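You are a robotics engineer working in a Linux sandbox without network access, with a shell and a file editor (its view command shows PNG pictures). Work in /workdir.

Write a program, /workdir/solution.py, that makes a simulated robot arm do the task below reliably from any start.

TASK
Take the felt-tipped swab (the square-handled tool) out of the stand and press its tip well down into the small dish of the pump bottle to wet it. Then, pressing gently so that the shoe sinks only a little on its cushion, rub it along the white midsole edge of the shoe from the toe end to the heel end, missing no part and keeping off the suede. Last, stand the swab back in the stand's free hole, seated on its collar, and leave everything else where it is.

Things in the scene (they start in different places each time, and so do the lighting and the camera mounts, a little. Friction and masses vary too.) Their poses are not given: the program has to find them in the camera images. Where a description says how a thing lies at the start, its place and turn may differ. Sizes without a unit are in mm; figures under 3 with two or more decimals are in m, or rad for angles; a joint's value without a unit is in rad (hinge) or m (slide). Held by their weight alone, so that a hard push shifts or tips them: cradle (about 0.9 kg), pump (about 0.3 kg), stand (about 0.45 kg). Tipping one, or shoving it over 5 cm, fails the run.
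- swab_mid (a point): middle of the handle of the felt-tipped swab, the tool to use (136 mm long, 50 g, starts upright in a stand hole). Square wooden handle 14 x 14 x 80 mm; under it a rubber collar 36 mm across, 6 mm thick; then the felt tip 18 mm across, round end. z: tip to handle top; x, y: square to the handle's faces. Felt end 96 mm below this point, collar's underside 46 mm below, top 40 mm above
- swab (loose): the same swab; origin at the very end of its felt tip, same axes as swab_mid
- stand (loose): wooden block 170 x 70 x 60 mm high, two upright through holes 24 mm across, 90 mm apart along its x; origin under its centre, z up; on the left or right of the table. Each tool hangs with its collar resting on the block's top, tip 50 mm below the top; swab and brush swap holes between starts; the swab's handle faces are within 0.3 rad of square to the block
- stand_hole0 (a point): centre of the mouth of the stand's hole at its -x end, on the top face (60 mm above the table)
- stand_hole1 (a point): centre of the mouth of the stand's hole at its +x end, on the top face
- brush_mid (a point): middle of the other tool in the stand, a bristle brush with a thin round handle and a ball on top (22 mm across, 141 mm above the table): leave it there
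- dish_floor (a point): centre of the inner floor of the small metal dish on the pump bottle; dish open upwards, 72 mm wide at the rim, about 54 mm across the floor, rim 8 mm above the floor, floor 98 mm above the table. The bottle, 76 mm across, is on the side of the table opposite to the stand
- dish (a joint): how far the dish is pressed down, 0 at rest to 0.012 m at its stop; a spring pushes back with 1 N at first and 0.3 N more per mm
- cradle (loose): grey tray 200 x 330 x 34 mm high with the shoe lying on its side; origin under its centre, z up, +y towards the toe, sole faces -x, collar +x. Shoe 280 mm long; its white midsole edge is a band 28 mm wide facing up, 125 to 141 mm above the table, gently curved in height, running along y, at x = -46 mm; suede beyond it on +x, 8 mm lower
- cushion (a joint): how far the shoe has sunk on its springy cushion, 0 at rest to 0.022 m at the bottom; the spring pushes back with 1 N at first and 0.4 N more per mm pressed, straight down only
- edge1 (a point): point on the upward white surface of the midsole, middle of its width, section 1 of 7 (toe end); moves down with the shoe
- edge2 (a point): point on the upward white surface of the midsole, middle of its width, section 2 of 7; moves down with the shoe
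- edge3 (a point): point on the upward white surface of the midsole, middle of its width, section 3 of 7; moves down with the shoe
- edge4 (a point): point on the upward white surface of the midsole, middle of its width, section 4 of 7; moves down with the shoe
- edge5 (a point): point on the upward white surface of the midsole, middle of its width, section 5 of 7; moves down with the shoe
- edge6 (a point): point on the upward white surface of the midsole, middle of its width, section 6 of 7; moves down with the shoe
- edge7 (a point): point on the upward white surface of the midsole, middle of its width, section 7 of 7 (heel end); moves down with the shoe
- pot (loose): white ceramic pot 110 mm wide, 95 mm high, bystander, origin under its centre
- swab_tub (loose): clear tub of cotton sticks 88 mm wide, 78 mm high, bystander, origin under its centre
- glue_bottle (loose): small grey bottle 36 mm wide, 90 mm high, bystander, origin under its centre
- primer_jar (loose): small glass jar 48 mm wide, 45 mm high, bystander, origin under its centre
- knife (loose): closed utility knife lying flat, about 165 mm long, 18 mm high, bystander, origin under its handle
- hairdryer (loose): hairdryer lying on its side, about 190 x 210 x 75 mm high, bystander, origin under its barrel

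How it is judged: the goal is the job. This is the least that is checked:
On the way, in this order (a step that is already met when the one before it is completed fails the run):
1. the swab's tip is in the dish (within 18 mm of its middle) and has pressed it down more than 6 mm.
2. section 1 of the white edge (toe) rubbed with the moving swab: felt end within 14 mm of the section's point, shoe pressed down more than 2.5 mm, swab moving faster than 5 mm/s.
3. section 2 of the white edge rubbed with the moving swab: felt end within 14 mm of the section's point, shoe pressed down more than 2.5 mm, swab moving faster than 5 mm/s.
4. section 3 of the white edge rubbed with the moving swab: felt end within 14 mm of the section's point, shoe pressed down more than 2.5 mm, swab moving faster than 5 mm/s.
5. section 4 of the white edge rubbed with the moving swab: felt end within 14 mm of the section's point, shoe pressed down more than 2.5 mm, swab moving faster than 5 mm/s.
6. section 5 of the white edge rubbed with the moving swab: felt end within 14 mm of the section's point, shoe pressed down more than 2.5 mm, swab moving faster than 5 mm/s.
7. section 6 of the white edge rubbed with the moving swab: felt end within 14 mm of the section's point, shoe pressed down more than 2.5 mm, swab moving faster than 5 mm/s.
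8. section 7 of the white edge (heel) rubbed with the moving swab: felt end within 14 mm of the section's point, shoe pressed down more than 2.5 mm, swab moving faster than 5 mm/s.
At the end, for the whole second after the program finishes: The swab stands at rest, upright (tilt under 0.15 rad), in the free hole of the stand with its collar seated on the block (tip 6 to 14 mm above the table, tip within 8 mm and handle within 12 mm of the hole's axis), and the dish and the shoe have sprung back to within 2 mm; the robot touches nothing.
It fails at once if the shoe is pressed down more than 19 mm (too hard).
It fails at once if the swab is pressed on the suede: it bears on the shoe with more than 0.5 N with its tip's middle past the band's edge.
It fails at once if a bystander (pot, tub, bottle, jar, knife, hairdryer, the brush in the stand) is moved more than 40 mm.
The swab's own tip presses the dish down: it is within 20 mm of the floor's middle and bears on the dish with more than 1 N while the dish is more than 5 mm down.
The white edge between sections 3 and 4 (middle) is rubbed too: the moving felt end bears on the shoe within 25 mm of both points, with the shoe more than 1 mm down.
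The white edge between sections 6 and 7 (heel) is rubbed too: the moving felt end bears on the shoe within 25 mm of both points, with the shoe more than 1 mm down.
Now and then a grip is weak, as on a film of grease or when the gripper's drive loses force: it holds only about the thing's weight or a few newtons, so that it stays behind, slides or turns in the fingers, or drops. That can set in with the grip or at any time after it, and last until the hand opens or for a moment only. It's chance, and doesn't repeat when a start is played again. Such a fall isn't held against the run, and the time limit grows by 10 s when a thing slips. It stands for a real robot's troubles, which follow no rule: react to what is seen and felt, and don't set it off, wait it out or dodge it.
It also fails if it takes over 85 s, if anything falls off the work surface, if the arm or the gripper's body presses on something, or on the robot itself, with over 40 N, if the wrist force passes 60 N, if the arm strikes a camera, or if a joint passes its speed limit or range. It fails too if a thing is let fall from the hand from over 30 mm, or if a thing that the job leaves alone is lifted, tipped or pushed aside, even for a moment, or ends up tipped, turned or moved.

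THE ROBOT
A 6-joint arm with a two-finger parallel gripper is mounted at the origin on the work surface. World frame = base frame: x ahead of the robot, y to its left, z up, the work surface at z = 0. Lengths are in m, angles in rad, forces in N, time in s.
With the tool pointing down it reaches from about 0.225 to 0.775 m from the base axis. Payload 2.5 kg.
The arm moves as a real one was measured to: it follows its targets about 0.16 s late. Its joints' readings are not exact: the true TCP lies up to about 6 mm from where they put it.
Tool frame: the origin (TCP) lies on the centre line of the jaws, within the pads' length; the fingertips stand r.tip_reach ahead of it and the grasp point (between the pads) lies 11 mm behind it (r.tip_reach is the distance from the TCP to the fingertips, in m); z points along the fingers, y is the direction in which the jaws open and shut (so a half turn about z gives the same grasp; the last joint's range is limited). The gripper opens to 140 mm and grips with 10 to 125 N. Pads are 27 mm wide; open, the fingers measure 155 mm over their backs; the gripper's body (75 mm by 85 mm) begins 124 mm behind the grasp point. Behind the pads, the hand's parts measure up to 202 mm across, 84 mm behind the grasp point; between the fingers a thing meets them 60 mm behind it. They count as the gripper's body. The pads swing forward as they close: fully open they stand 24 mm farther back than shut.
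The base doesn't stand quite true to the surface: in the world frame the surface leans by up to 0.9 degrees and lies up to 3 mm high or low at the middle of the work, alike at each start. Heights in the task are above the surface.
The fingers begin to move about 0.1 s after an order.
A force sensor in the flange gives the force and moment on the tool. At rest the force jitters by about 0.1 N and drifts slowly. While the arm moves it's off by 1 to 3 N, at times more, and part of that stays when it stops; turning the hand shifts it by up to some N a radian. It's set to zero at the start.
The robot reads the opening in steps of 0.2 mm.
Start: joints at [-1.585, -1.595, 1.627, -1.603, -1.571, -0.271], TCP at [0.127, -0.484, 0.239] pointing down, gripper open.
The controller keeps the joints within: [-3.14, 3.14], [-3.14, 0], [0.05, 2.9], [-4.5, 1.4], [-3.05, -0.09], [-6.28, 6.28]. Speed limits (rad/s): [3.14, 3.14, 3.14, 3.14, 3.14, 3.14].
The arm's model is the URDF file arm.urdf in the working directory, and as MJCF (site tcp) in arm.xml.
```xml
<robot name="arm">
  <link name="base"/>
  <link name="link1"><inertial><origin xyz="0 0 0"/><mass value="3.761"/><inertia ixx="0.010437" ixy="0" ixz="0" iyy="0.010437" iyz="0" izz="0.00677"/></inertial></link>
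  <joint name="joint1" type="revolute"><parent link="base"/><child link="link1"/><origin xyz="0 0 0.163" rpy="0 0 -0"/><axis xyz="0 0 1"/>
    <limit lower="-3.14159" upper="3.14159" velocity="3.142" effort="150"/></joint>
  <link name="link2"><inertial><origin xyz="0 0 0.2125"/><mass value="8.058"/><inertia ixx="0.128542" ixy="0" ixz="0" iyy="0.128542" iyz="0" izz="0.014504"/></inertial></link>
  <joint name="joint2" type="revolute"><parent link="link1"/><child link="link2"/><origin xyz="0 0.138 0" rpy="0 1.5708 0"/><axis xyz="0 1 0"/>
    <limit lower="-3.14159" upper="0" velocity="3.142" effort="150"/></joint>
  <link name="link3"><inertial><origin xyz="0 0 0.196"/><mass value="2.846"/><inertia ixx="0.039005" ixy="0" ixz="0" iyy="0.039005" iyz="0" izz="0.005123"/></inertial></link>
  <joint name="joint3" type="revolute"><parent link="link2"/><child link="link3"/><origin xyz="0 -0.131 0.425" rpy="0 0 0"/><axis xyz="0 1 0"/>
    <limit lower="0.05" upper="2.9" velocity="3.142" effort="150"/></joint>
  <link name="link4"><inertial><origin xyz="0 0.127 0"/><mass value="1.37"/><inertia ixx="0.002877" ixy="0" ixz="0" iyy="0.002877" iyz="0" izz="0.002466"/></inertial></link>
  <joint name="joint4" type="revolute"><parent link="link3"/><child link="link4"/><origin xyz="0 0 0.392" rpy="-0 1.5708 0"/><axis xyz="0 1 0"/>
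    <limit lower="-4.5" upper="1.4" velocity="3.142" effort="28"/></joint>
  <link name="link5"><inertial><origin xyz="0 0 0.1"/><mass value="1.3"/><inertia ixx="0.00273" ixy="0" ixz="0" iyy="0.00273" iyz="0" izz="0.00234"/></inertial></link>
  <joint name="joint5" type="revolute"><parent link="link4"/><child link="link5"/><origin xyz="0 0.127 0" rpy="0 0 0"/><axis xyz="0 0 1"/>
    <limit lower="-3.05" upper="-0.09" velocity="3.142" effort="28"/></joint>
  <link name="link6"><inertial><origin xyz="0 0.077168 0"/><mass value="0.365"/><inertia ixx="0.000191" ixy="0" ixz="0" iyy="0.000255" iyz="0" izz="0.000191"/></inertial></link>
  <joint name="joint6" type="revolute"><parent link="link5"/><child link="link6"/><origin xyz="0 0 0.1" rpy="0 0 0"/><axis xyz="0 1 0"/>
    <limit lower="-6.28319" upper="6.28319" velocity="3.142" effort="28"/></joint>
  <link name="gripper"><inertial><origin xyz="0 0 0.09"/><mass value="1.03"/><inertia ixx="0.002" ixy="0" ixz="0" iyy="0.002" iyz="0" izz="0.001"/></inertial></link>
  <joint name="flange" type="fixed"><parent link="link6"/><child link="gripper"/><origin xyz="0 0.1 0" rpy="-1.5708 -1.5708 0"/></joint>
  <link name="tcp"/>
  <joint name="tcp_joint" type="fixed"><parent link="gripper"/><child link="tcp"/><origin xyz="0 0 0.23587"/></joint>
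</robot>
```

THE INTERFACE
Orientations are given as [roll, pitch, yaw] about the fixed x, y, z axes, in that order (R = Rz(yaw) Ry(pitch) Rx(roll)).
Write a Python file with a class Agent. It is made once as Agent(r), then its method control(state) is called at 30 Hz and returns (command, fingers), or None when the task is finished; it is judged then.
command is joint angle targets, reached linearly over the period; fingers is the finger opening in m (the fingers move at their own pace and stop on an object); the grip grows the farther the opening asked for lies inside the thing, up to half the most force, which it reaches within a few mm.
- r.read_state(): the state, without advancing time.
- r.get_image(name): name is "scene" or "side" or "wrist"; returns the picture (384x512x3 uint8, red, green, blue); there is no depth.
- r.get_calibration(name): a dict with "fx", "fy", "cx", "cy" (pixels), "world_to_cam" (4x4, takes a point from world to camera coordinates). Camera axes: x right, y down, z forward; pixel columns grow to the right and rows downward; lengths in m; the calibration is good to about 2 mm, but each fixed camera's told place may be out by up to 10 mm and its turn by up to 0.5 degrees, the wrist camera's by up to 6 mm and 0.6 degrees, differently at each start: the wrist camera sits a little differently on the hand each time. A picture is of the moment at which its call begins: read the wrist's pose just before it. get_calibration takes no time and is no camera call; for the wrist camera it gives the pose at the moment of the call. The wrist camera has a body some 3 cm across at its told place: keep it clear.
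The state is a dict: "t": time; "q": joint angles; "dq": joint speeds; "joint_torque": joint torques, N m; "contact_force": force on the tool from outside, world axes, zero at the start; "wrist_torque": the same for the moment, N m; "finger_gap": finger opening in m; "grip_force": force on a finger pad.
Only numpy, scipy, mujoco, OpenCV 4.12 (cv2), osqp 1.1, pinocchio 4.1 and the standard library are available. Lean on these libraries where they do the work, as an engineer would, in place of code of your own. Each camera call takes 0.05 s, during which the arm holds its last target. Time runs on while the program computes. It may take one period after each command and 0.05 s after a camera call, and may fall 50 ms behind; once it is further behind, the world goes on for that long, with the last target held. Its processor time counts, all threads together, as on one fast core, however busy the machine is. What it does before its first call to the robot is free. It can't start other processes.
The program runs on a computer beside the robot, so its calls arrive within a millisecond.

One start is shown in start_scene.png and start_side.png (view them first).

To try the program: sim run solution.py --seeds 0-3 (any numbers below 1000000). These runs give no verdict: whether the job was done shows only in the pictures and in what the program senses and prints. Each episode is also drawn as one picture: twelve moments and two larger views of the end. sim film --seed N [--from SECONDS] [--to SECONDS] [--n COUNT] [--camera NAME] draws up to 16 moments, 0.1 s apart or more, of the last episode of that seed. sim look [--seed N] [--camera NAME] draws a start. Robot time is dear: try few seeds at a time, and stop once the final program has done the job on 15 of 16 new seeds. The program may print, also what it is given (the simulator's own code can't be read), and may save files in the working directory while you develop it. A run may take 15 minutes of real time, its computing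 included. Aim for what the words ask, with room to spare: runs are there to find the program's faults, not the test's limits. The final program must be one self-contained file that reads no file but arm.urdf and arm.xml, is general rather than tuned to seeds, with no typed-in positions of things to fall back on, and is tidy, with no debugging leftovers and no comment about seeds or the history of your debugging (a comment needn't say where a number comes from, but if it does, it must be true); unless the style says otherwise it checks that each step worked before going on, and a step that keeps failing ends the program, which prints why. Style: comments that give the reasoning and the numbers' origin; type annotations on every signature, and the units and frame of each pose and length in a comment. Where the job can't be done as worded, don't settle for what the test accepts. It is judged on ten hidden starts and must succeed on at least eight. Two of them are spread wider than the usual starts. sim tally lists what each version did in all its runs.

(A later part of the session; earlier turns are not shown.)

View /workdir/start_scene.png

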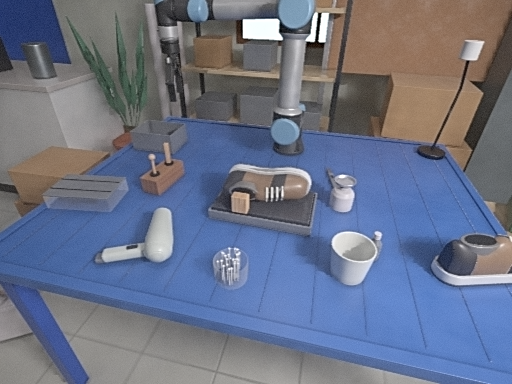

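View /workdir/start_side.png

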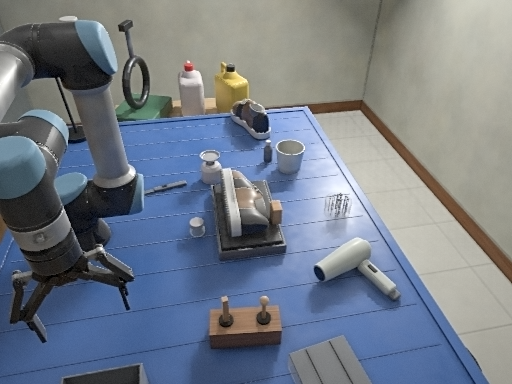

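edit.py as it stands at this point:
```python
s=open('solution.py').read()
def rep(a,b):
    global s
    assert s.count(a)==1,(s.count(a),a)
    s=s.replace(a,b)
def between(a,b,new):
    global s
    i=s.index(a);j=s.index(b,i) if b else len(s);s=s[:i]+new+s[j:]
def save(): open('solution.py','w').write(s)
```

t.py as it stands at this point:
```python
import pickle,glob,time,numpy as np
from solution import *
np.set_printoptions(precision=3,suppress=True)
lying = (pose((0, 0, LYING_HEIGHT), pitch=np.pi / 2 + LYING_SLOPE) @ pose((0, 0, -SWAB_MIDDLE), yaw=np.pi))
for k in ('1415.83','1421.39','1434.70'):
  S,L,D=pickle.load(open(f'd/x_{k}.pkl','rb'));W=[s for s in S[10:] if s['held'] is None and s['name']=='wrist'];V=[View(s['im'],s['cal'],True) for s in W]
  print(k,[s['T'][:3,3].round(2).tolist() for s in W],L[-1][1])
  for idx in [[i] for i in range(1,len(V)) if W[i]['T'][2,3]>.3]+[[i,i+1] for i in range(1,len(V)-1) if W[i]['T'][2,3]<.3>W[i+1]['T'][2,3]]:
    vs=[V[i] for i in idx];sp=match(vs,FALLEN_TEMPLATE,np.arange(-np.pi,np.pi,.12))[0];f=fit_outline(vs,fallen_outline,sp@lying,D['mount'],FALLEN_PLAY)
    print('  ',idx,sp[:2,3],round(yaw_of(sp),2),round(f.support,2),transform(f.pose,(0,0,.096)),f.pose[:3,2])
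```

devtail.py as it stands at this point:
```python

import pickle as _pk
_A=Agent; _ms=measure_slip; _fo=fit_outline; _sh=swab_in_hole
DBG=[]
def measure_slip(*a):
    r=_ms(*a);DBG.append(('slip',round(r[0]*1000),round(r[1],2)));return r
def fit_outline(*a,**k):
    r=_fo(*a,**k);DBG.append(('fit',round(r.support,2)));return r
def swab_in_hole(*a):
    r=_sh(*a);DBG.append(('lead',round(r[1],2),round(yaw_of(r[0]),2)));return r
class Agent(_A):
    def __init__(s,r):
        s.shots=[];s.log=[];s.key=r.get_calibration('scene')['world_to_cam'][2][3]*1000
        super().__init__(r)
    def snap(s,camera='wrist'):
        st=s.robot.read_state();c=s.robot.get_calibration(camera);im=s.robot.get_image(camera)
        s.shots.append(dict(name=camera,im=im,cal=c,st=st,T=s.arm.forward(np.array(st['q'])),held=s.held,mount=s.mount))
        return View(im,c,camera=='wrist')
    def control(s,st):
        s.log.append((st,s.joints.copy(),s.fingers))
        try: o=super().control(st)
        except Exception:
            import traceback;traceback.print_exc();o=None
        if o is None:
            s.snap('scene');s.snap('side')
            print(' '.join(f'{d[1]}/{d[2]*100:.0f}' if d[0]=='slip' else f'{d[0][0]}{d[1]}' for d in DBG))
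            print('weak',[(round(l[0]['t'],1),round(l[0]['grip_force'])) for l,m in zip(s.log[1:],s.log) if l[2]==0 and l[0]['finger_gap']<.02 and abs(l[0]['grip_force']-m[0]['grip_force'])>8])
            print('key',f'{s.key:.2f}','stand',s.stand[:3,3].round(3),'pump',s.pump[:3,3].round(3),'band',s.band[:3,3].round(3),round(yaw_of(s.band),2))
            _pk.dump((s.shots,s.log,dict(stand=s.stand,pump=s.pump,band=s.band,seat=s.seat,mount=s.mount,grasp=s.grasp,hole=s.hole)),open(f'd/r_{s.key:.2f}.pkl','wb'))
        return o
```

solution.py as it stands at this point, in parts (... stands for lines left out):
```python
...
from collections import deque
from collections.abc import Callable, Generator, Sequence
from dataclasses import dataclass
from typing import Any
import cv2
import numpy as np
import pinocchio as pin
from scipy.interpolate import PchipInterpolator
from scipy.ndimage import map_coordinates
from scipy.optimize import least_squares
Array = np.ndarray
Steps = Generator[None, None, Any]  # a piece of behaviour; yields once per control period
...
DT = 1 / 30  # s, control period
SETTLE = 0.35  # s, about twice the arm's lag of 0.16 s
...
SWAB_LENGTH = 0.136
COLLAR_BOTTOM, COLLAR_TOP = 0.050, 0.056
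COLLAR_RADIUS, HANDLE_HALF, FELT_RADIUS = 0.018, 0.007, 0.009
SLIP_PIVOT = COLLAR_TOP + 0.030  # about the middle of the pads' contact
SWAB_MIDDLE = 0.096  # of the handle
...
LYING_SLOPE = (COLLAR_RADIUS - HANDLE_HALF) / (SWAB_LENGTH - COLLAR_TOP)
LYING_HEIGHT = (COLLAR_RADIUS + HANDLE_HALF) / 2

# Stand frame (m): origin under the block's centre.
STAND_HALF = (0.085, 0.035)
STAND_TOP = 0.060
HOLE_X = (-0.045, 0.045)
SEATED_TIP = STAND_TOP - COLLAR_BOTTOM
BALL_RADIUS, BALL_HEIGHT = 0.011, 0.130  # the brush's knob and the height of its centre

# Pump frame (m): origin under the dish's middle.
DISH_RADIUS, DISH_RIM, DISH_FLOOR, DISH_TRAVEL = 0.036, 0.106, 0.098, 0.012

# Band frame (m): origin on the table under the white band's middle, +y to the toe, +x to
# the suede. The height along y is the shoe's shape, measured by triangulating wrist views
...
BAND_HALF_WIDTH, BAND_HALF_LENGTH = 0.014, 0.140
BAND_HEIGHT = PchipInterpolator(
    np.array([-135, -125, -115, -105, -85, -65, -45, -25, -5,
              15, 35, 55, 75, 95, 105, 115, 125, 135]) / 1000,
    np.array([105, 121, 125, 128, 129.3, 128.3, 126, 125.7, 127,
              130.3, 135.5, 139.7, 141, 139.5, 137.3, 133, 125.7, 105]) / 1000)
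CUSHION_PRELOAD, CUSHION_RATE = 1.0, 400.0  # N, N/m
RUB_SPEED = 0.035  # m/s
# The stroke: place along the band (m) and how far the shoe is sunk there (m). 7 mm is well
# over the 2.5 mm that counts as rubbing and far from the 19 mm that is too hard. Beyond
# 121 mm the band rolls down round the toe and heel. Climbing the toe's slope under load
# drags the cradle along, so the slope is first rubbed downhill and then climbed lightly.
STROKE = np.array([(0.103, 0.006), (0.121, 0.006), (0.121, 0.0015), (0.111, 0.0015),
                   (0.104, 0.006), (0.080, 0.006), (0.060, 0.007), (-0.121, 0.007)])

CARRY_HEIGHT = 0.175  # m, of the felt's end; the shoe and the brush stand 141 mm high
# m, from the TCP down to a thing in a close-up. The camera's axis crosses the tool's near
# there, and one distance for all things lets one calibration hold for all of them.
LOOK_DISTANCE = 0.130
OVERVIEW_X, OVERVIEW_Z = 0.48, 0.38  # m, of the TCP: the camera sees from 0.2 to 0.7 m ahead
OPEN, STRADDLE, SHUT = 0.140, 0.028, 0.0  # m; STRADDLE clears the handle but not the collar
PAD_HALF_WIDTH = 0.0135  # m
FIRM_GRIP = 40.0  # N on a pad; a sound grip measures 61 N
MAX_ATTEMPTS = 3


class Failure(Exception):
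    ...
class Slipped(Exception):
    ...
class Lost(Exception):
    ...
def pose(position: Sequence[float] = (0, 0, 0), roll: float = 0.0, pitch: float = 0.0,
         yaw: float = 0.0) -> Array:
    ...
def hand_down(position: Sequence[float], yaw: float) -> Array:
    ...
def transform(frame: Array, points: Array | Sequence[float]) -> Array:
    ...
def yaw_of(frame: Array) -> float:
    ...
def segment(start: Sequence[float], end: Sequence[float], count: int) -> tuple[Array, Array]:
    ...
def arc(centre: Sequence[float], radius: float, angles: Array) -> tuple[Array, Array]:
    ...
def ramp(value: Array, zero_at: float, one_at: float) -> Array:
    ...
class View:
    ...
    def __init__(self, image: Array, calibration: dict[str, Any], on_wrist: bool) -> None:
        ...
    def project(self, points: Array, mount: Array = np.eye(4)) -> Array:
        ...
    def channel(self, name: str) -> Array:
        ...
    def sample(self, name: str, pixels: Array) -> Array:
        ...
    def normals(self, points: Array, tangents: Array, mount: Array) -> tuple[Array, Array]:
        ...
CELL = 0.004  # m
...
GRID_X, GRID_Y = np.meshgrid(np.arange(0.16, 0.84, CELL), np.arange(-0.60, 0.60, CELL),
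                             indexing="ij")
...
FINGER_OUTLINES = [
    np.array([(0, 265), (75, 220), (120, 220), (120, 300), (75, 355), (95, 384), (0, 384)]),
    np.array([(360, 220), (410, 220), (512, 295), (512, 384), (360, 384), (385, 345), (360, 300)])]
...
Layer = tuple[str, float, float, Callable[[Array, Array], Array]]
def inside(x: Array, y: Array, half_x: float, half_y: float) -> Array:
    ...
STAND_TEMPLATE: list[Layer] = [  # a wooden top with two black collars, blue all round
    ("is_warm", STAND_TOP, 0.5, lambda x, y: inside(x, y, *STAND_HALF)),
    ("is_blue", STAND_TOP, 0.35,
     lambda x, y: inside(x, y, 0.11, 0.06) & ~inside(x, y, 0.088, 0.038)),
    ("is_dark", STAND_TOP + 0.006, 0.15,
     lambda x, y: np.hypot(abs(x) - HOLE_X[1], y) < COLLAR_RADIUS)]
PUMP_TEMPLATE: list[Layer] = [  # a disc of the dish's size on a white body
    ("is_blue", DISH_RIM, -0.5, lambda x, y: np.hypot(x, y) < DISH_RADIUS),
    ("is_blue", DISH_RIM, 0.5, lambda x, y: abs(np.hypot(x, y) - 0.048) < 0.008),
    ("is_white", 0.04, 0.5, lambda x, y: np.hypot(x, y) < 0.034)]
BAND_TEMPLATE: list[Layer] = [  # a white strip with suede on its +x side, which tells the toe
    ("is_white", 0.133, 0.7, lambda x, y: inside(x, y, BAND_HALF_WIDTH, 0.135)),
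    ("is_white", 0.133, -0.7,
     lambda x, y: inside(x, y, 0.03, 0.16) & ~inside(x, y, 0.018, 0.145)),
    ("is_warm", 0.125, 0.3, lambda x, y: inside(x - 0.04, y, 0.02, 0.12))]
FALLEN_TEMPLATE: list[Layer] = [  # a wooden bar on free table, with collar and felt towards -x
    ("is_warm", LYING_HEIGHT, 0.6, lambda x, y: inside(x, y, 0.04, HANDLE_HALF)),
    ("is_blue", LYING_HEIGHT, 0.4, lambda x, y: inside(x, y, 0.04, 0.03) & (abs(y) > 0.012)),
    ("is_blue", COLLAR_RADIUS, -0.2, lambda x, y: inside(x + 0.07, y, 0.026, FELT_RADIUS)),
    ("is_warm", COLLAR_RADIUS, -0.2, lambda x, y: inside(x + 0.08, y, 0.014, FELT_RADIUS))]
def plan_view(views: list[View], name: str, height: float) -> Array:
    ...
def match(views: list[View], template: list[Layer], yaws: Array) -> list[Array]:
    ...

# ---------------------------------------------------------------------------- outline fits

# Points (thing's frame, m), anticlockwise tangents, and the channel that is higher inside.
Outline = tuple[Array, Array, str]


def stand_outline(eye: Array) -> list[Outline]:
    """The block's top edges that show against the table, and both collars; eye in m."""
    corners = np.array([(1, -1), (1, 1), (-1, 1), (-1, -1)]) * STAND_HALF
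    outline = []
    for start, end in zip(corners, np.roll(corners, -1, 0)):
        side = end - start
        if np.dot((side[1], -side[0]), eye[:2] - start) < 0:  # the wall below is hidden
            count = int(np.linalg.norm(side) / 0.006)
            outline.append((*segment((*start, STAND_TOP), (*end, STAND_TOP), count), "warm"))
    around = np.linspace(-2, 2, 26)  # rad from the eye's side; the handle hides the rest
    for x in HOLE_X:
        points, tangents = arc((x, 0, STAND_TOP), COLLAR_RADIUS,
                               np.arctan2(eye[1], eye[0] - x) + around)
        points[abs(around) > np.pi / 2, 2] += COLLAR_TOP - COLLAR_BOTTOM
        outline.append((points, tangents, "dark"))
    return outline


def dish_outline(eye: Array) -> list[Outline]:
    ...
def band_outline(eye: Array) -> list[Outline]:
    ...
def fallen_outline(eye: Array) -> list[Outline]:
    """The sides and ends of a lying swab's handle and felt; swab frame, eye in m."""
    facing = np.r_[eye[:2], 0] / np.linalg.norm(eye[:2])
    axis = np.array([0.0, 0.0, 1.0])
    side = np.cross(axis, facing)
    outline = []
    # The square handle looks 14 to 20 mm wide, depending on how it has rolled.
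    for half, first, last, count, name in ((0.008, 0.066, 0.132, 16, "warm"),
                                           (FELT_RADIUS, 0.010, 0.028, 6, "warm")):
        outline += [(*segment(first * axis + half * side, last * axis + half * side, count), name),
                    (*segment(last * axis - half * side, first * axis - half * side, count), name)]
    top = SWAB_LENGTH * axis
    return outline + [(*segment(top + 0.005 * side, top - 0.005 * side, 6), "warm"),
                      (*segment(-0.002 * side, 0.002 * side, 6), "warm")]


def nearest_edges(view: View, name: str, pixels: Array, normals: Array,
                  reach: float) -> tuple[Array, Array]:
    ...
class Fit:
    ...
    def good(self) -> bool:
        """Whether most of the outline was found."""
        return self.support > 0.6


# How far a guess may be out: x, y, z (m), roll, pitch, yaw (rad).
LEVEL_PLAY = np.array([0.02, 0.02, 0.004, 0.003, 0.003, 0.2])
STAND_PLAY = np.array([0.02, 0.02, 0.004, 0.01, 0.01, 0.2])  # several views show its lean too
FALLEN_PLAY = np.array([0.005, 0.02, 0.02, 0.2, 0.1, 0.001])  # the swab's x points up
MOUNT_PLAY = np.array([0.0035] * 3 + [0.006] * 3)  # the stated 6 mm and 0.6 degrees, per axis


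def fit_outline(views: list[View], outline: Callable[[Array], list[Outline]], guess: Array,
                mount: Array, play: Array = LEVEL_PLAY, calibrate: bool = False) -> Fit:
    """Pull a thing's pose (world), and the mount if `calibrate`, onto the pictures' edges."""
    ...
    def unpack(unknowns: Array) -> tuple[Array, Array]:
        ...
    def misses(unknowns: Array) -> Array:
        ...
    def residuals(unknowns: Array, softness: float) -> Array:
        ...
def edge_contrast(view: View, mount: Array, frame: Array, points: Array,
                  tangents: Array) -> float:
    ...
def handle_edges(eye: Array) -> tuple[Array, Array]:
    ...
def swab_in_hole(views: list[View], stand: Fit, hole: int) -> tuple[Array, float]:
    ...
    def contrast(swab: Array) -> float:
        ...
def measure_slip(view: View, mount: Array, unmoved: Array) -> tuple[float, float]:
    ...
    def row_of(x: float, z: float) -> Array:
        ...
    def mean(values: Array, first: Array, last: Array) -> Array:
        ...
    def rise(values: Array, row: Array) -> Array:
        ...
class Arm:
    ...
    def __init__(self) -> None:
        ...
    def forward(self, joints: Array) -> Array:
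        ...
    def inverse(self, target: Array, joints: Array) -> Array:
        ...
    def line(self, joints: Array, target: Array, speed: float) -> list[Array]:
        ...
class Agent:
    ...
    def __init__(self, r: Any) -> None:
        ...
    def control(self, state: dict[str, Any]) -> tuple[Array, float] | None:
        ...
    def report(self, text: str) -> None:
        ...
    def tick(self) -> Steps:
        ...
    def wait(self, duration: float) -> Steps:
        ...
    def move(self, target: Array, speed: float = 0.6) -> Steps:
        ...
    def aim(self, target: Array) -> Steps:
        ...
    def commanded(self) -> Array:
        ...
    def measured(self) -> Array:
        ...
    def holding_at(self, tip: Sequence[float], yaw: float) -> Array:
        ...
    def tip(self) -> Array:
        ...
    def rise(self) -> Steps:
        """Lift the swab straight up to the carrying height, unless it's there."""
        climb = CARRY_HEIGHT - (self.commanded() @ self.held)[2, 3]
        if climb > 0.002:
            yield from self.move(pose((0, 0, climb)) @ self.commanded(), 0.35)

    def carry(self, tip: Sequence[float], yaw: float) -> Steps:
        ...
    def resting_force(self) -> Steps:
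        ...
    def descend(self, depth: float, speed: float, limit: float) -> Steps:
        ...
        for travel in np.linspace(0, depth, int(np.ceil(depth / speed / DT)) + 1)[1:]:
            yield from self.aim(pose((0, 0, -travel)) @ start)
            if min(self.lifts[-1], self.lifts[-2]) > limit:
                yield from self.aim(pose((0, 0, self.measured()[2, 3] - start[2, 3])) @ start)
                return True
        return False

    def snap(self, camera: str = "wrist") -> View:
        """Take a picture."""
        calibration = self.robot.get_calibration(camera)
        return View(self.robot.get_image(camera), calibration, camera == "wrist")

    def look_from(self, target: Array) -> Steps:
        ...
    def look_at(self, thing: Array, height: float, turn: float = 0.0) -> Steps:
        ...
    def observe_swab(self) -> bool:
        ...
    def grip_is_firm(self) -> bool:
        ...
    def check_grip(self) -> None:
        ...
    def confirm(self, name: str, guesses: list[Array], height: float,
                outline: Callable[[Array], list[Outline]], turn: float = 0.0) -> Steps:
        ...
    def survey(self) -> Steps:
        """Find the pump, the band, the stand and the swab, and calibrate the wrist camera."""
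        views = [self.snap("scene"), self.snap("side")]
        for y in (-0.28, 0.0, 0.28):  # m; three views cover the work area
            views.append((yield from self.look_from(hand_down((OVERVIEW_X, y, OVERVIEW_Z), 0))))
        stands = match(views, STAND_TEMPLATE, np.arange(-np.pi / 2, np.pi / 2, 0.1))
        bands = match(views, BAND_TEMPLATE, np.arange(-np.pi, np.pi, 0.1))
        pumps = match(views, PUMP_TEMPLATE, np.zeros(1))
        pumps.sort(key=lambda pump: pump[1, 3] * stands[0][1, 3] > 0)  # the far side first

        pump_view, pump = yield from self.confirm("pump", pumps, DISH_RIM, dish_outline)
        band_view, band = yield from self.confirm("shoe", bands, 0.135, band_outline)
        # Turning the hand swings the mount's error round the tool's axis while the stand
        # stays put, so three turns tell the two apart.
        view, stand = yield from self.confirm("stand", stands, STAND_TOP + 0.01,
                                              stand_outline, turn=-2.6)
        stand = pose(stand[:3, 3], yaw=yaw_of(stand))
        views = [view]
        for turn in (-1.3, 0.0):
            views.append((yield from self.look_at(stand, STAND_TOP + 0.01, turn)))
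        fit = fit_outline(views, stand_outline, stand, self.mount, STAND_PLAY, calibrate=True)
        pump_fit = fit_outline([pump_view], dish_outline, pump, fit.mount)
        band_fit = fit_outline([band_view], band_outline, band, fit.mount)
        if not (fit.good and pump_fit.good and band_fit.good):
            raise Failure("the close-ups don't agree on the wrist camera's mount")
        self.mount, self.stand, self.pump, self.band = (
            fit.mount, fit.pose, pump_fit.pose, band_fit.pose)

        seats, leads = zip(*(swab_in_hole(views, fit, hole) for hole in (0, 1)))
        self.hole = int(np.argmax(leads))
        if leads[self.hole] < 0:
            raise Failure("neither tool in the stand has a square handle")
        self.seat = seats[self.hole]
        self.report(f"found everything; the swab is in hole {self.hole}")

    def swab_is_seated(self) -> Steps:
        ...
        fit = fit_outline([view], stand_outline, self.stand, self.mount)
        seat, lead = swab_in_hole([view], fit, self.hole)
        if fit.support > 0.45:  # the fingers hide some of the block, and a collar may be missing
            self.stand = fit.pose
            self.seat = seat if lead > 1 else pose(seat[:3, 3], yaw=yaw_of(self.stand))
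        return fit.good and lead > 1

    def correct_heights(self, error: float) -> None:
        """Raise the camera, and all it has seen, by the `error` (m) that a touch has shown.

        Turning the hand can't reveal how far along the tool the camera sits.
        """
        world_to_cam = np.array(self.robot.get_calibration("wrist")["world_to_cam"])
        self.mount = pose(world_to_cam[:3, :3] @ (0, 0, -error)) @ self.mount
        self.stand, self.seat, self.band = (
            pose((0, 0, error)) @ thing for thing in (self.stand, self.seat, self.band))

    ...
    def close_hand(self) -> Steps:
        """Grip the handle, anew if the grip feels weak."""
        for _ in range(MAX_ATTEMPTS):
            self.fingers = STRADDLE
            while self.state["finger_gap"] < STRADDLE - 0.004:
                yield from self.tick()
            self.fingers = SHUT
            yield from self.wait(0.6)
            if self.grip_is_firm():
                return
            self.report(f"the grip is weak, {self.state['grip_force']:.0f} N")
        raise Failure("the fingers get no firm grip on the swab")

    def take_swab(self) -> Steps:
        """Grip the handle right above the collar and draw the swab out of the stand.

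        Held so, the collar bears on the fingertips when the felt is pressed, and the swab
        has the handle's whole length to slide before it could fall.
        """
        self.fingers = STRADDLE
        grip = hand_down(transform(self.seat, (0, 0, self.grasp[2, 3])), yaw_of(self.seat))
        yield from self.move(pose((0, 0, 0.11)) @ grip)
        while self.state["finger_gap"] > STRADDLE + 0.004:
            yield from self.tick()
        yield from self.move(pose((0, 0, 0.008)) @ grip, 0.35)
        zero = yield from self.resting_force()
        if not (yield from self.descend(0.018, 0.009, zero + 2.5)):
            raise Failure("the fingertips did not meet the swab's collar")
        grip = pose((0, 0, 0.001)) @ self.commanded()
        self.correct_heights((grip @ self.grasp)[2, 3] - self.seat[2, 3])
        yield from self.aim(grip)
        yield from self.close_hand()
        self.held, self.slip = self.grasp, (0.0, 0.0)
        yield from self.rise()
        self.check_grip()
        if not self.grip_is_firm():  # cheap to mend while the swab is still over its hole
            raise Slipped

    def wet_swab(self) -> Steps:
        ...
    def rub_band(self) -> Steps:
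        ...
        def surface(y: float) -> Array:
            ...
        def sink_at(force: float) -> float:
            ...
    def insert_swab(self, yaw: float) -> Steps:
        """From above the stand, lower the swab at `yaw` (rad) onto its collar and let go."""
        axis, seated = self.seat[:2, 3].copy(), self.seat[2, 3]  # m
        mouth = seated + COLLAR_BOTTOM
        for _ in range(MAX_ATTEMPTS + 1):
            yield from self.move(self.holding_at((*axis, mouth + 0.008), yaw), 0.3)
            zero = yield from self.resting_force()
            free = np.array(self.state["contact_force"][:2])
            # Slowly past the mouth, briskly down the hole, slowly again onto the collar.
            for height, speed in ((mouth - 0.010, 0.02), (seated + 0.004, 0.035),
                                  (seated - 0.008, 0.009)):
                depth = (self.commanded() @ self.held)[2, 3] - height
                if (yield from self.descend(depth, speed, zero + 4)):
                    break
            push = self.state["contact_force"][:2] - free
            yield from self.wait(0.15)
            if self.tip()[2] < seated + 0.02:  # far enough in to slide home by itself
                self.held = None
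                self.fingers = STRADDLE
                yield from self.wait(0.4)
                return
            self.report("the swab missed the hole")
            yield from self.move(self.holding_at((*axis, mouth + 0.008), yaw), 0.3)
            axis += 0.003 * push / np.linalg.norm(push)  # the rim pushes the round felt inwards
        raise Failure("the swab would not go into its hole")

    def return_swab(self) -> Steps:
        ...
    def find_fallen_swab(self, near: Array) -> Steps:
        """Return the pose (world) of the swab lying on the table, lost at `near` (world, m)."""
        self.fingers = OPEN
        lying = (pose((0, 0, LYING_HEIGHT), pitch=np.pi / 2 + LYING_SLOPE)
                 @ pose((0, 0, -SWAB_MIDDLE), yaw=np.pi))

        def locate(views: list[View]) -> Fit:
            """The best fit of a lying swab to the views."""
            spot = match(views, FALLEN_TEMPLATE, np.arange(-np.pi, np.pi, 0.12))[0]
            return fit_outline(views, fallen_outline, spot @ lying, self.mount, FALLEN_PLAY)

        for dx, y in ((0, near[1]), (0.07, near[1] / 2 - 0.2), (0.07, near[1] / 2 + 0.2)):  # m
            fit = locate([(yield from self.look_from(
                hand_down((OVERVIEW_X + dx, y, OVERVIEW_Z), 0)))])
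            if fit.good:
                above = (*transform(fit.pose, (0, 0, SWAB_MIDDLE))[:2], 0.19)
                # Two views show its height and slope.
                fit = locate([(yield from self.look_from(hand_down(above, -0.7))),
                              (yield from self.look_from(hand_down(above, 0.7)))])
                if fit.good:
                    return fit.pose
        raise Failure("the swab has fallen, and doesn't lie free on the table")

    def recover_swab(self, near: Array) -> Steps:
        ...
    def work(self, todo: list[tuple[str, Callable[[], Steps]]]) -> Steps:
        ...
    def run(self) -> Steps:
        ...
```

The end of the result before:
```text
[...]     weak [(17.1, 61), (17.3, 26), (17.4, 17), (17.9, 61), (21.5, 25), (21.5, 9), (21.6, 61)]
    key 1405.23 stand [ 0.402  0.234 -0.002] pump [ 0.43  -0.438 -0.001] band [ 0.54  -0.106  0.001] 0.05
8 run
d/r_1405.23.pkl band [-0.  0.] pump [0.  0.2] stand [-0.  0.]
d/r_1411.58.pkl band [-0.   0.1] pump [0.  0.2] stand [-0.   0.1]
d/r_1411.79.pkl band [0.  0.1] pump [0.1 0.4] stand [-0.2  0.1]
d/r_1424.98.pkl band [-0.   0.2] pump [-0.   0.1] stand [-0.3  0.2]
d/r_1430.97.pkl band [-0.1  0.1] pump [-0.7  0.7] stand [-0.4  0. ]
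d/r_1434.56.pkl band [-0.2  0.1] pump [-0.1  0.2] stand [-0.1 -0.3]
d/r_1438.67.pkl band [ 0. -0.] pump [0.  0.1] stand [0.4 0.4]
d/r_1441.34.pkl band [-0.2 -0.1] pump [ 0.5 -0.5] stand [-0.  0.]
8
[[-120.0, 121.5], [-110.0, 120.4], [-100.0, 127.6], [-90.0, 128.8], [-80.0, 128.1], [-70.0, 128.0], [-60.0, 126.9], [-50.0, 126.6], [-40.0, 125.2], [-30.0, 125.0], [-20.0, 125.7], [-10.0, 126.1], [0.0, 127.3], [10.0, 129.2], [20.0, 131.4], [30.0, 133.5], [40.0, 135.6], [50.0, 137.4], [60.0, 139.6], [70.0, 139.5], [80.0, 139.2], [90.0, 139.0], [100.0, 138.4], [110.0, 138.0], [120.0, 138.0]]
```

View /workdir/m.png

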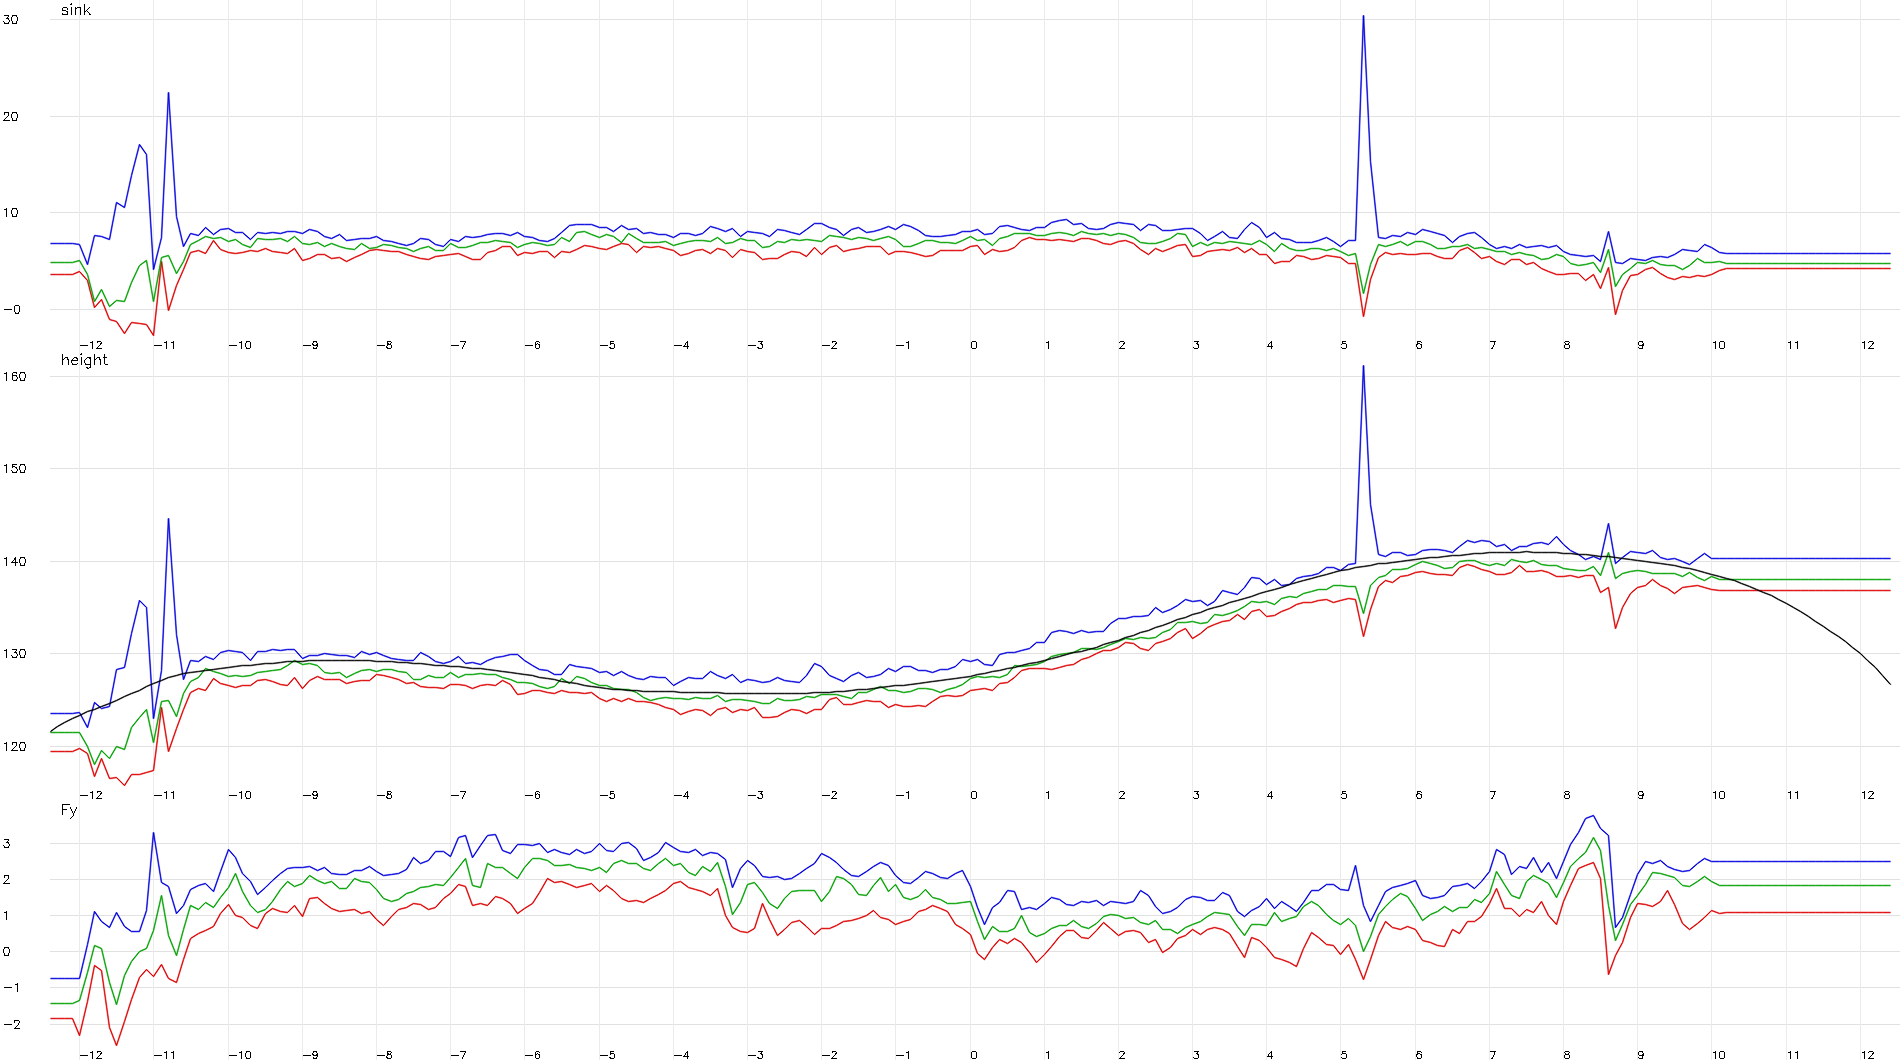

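```bash
cd /workdir; python - <<'E'
from edit import *
between("STROKE = np.array","\nCARRY_HEIGHT",'''STROKE = np.array([(0.103, 0.007), (0.121, 0.007), (0.121, 0.0015), (0.111, 0.0015),
                   (0.104, 0.007), (-0.121, 0.007)])
''')
rep("OVERVIEW_X, OVERVIEW_Z = 0.48, 0.38  # m, of the TCP: the camera sees from 0.2 to 0.7 m ahead","OVERVIEW_X, OVERVIEW_Z = 0.53, 0.38  # m, of the TCP: the camera sees from 0.2 to 0.7 m ahead")
rep("(-0.28, 0.0, 0.28)","(-0.3, 0.0, 0.3)")
rep('''        for dx, y in ((0, near[1]), (0.07, near[1] / 2 - 0.2), (0.07, near[1] / 2 + 0.2)):  # m
            fit = locate([(yield from self.look_from(
                hand_down((OVERVIEW_X + dx, y, OVERVIEW_Z), 0)))])
''','''        for y in np.clip(near[1] + np.array([0, -0.2, 0.2]), -0.36, 0.36):  # m, within reach
            fit = locate([(yield from self.look_from(hand_down((OVERVIEW_X, y, OVERVIEW_Z), 0)))])
''')
rep('''def stand_outline(''','''def collar_outline(eye: Array) -> list[Outline]:
    """The collar's rim, less the part behind the handle; swab frame, eye in m."""
    around = np.linspace(-2, 2, 26)  # rad from the eye's side
    points, tangents = arc((0, 0, COLLAR_BOTTOM), COLLAR_RADIUS,
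                           np.arctan2(eye[1], eye[0]) + around)
    points[abs(around) > np.pi / 2, 2] = COLLAR_TOP  # on the far side the upper edge shows
    return [(points, tangents, "dark")]


def stand_outline(''')
between("    around = np.linspace(-2, 2, 26)  # rad from the eye's side; the handle","    return outline\n",'''    for x in HOLE_X:
        tool = np.array([x, 0, SEATED_TIP])
        outline += [(points + tool, *rest) for points, *rest in collar_outline(eye - tool)]
''')
rep('''FALLEN_PLAY =''','''HOLE_PLAY = np.array([0.002, 0.002, 0.0005, 0.001, 0.001, 0.001])  # the felt has 3 mm of room
FALLEN_PLAY =''')
between("def swab_in_hole(","def measure_slip",'''def swab_in_hole(views: list[View], stand: Fit, hole: int) -> Array | None:
    """The swab's pose (world) in a hole of the stand; None if that is empty or has the brush."""
    def contrast(swab: Array) -> float:
        """How well the handle's edges show at this pose (world)."""
        return np.mean([edge_contrast(view, stand.mount, swab, *handle_edges(
            transform(np.linalg.inv(swab), view.eye))) for view in views])

    centred = stand.pose @ pose((HOLE_X[hole], 0, SEATED_TIP))
    collar = fit_outline(views, collar_outline, centred, stand.mount, HOLE_PLAY)
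    swab = max((collar.pose @ pose(yaw=turn) for turn in np.arange(-np.pi / 4, np.pi / 4, 0.04)),
               key=contrast)
    ball = arc((0, 0, BALL_HEIGHT - SEATED_TIP), BALL_RADIUS, np.linspace(0, 2 * np.pi, 24))
    as_brush = np.mean([edge_contrast(view, stand.mount, collar.pose, *ball) for view in views])
    in_hole = collar.good and np.linalg.norm((collar.pose - centred)[:2, 3]) < 0.005
    return swab if in_hole and contrast(swab) > as_brush else None


''')
between("        # Turning the hand swings","        fit = fit_outline(views, stand_outline, stand, self.mount, STAND_PLAY",'''        # Turning the hand swings the mount's error round the tool's axis while the stand
        # stays put, so three turns tell the two apart. They start on the nearer side.
        turn = -np.copysign(2.6, yaw_of(stands[0]))  # rad
        view, stand = yield from self.confirm("stand", stands, TOOLS_HEIGHT, stand_outline, turn)
        views = [view, (yield from self.look_at(stand, TOOLS_HEIGHT, turn / 2)),
                 (yield from self.look_at(stand, TOOLS_HEIGHT))]
''')
between("        seats, leads = zip","    def correct_heights",'''        seats = [swab_in_hole(views, fit, hole) for hole in (0, 1)]
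        if (seats[0] is None) == (seats[1] is None):
            raise Failure("the swab can't be told from the brush")
        self.hole = int(seats[0] is None)
        self.seat = seats[self.hole]
        self.report(f"found everything; the swab is in hole {self.hole}")

    def swab_is_seated(self) -> Steps:
        """Look from above whether the swab hangs in its hole, and refresh the poses."""
        self.fingers = OPEN / 3  # out of the camera's way, and still clear of the brush
        above = (*self.seat[:2, 3], TOOLS_HEIGHT + LOOK_DISTANCE)
        hand = self.commanded()
        if hand[2, 3] < above[2]:
            yield from self.move(pose((0, 0, above[2] - hand[2, 3])) @ hand, 0.4)
        view = yield from self.look_from(hand_down(above, yaw_of(self.seat)))
        stand = fit_outline([view], stand_outline, self.stand, self.mount)
        if stand.support > 0.5:  # less than usual: the fingers hide part of the block
            self.stand = stand.pose
        stand.pose = self.stand
        seat = swab_in_hole([view], stand, self.hole)
        if seat is not None:
            self.seat = seat
        return seat is not None

''')
rep('''BALL_RADIUS, BALL_HEIGHT =''','''TOOLS_HEIGHT = STAND_TOP + COLLAR_TOP - COLLAR_BOTTOM  # of the collars' tops
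BALL_RADIUS, BALL_HEIGHT =''')
rep('''        axis, seated = self.seat[:2, 3].copy(), self.seat[2, 3]  # m
        mouth = seated + COLLAR_BOTTOM
''','''        centre = transform(self.stand, (HOLE_X[self.hole], 0, STAND_TOP))  # world, m
        axis, mouth, seated = centre[:2], centre[2], centre[2] - COLLAR_BOTTOM
''')
rep("(seated + 0.004, 0.035)","(seated + 0.007, 0.035)")
rep('''    def snap(self''','''    def set_fingers(self, opening: float) -> Steps:
        """Move the empty fingers to an opening (m) and wait until they are there."""
        self.fingers = opening
        for _ in range(round(2.0 / DT)):  # the full stroke takes under a second
            if abs(self.state["finger_gap"] - opening) < 0.004:
                return
            yield from self.tick()
        raise Failure("the fingers are blocked")

    def snap(self''')
rep('''            self.fingers = STRADDLE
            while self.state["finger_gap"] < STRADDLE - 0.004:
                yield from self.tick()
''','''            yield from self.set_fingers(STRADDLE)
''')
rep('''        while self.state["finger_gap"] > STRADDLE + 0.004:
            yield from self.tick()
''','''        yield from self.set_fingers(STRADDLE)
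''')
rep('''                self.fingers = STRADDLE
                yield from self.wait(0.4)
''','''                yield from self.set_fingers(STRADDLE)
                yield from self.wait(0.2)
''')
save()
s=open('devtail.py').read()
s=s.replace("r=_sh(*a);DBG.append(('lead',round(r[1],2),round(yaw_of(r[0]),2)));return r","r=_sh(*a);DBG.append(('Seat',r is not None));return r")
open('devtail.py','w').write(s)
E
cat > t.py <<'E'
import pickle,glob,time,numpy as np
from solution import *
for f in sorted(glob.glob('d/[rx]_*')+glob.glob('old/r_*')):
    S,L,D=pickle.load(open(f,'rb'));V=[View(s['im'],s['cal'],s['name']=='wrist') for s in S];t=time.time()
    F=fit_outline(V[7:10],stand_outline,D['stand'],np.eye(4),STAND_PLAY,True)
    o=[swab_in_hole(V[7:10],F,h) is not None for h in (0,1)];r=[]
    for s,v in list(zip(S,V))[10:]:
        if s['held'] is None and s['name']=='wrist' and abs(s['T'][2,3]-.2)<.003:
            G=fit_outline([v],stand_outline,D['stand'],s.get('mount',D['mount']));w=swab_in_hole([v],G,D['hole']);c=G.pose@pose((HOLE_X[D['hole']],0,SEATED_TIP))
            r.append((round(G.support,2),round(fit_outline([v],collar_outline,c,G.mount,HOLE_PLAY).support,2),None if w is None else ((w-c)[:2,3]*1000).round(1).tolist()))
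    print(f,o,D['hole'],r)
E
python t.py
```

```text
d/r_1405.23.pkl [True, False] 0 [(0.92, 0.88, [0.5, -0.5])]
d/r_1411.58.pkl [False, True] 1 [(0.85, 0.96, [0.5, -1.2])]
d/r_1411.79.pkl [True, False] 0 [(0.93, 0.85, [0.2, -0.5])]
d/r_1424.98.pkl [False, True] 1 [(0.85, 1.0, [0.1, -1.1])]
d/r_1430.97.pkl [False, True] 1 [(0.76, 0.88, [0.0, -0.5])]
d/r_1434.56.pkl [False, True] 1 [(0.73, 1.0, [-0.2, -0.5])]
d/r_1438.67.pkl [True, False] 0 [(0.98, 0.92, [0.0, -0.4])]
d/r_1441.34.pkl [False, True] 1 [(0.86, 0.81, [0.2, -0.9])]
d/x_1415.83.pkl [False, True] 1 [(0.76, 0.62, None)]
d/x_1421.39.pkl [True, False] 0 [(0.76, 0.35, None)]
d/x_1434.70.pkl [True, False] 0 [(0.83, 0.46, None)]
old/r_1407.73.pkl [False, True] 1 [(0.72, 0.96, [-0.1, -0.1]), (0.77, 0.92, [-0.1, -0.3]), (0.75, 0.85, [-0.1, -0.5]), (0.72, 0.88, [0.5, -0.7])]
old/r_1407.75.pkl [True, False] 0 [(0.94, 1.0, [0.8, -0.5]), (0.95, 1.0, [1.1, -0.6])]
old/r_1410.00.pkl [True, False] 0 [(0.92, 0.92, [-0.7, -1.2])]
old/r_1412.36.pkl [True, False] 0 [(0.91, 0.85, [0.5, -1.0])]
old/r_1417.63.pkl [True, False] 0 [(0.99, 1.0, [-0.3, -0.7])]
old/r_1418.58.pkl [False, True] 1 [(0.77, 0.92, [-0.5, -1.1])]
old/r_1420.73.pkl [False, True] 1 [(0.76, 1.0, [-0.2, -1.8])]
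old/r_1421.42.pkl [True, False] 0 [(0.92, 0.88, [0.4, -0.3])]
old/r_1421.49.pkl [True, False] 0 [(0.96, 0.88, [0.8, -1.0])]
old/r_1425.41.pkl [False, True] 1 [(0.75, 1.0, [0.1, -1.5])]
old/r_1426.66.pkl [True, False] 0 [(0.88, 0.92, [-1.0, -1.8])]
old/r_1426.68.pkl [False, True] 1 [(0.59, 0.35, None)]
old/r_1428.98.pkl [True, False] 0 [(0.93, 0.96, [-0.4, -1.0]), (0.92, 0.96, [-0.7, -1.1]), (0.9, 1.0, [-0.6, -1.1])]
old/r_1429.08.pkl [True, False] 0 [(0.99, 1.0, [0.2, -0.8])]
old/r_1431.04.pkl [True, False] 0 [(0.97, 1.0, [0.1, -0.4])]
old/r_1437.51.pkl [True, True] 0 [(0.96, 0.85, [-0.1, -1.1]), (0.97, 0.88, [-0.2, -1.1]), (0.97, 0.85, [-0.2, -1.2]), (0.94, 0.88, [-0.4, -1.3])]
old/r_1440.83.pkl [True, True] 0 [(0.94, 0.92, [0.6, -0.2]), (0.91, 0.88, [1.8, -0.7]), (0.88, 0.92, [2.1, -0.8])]
old/r_1441.31.pkl [False, True] 1 [(0.8, 0.96, [-0.0, -1.2])]
```

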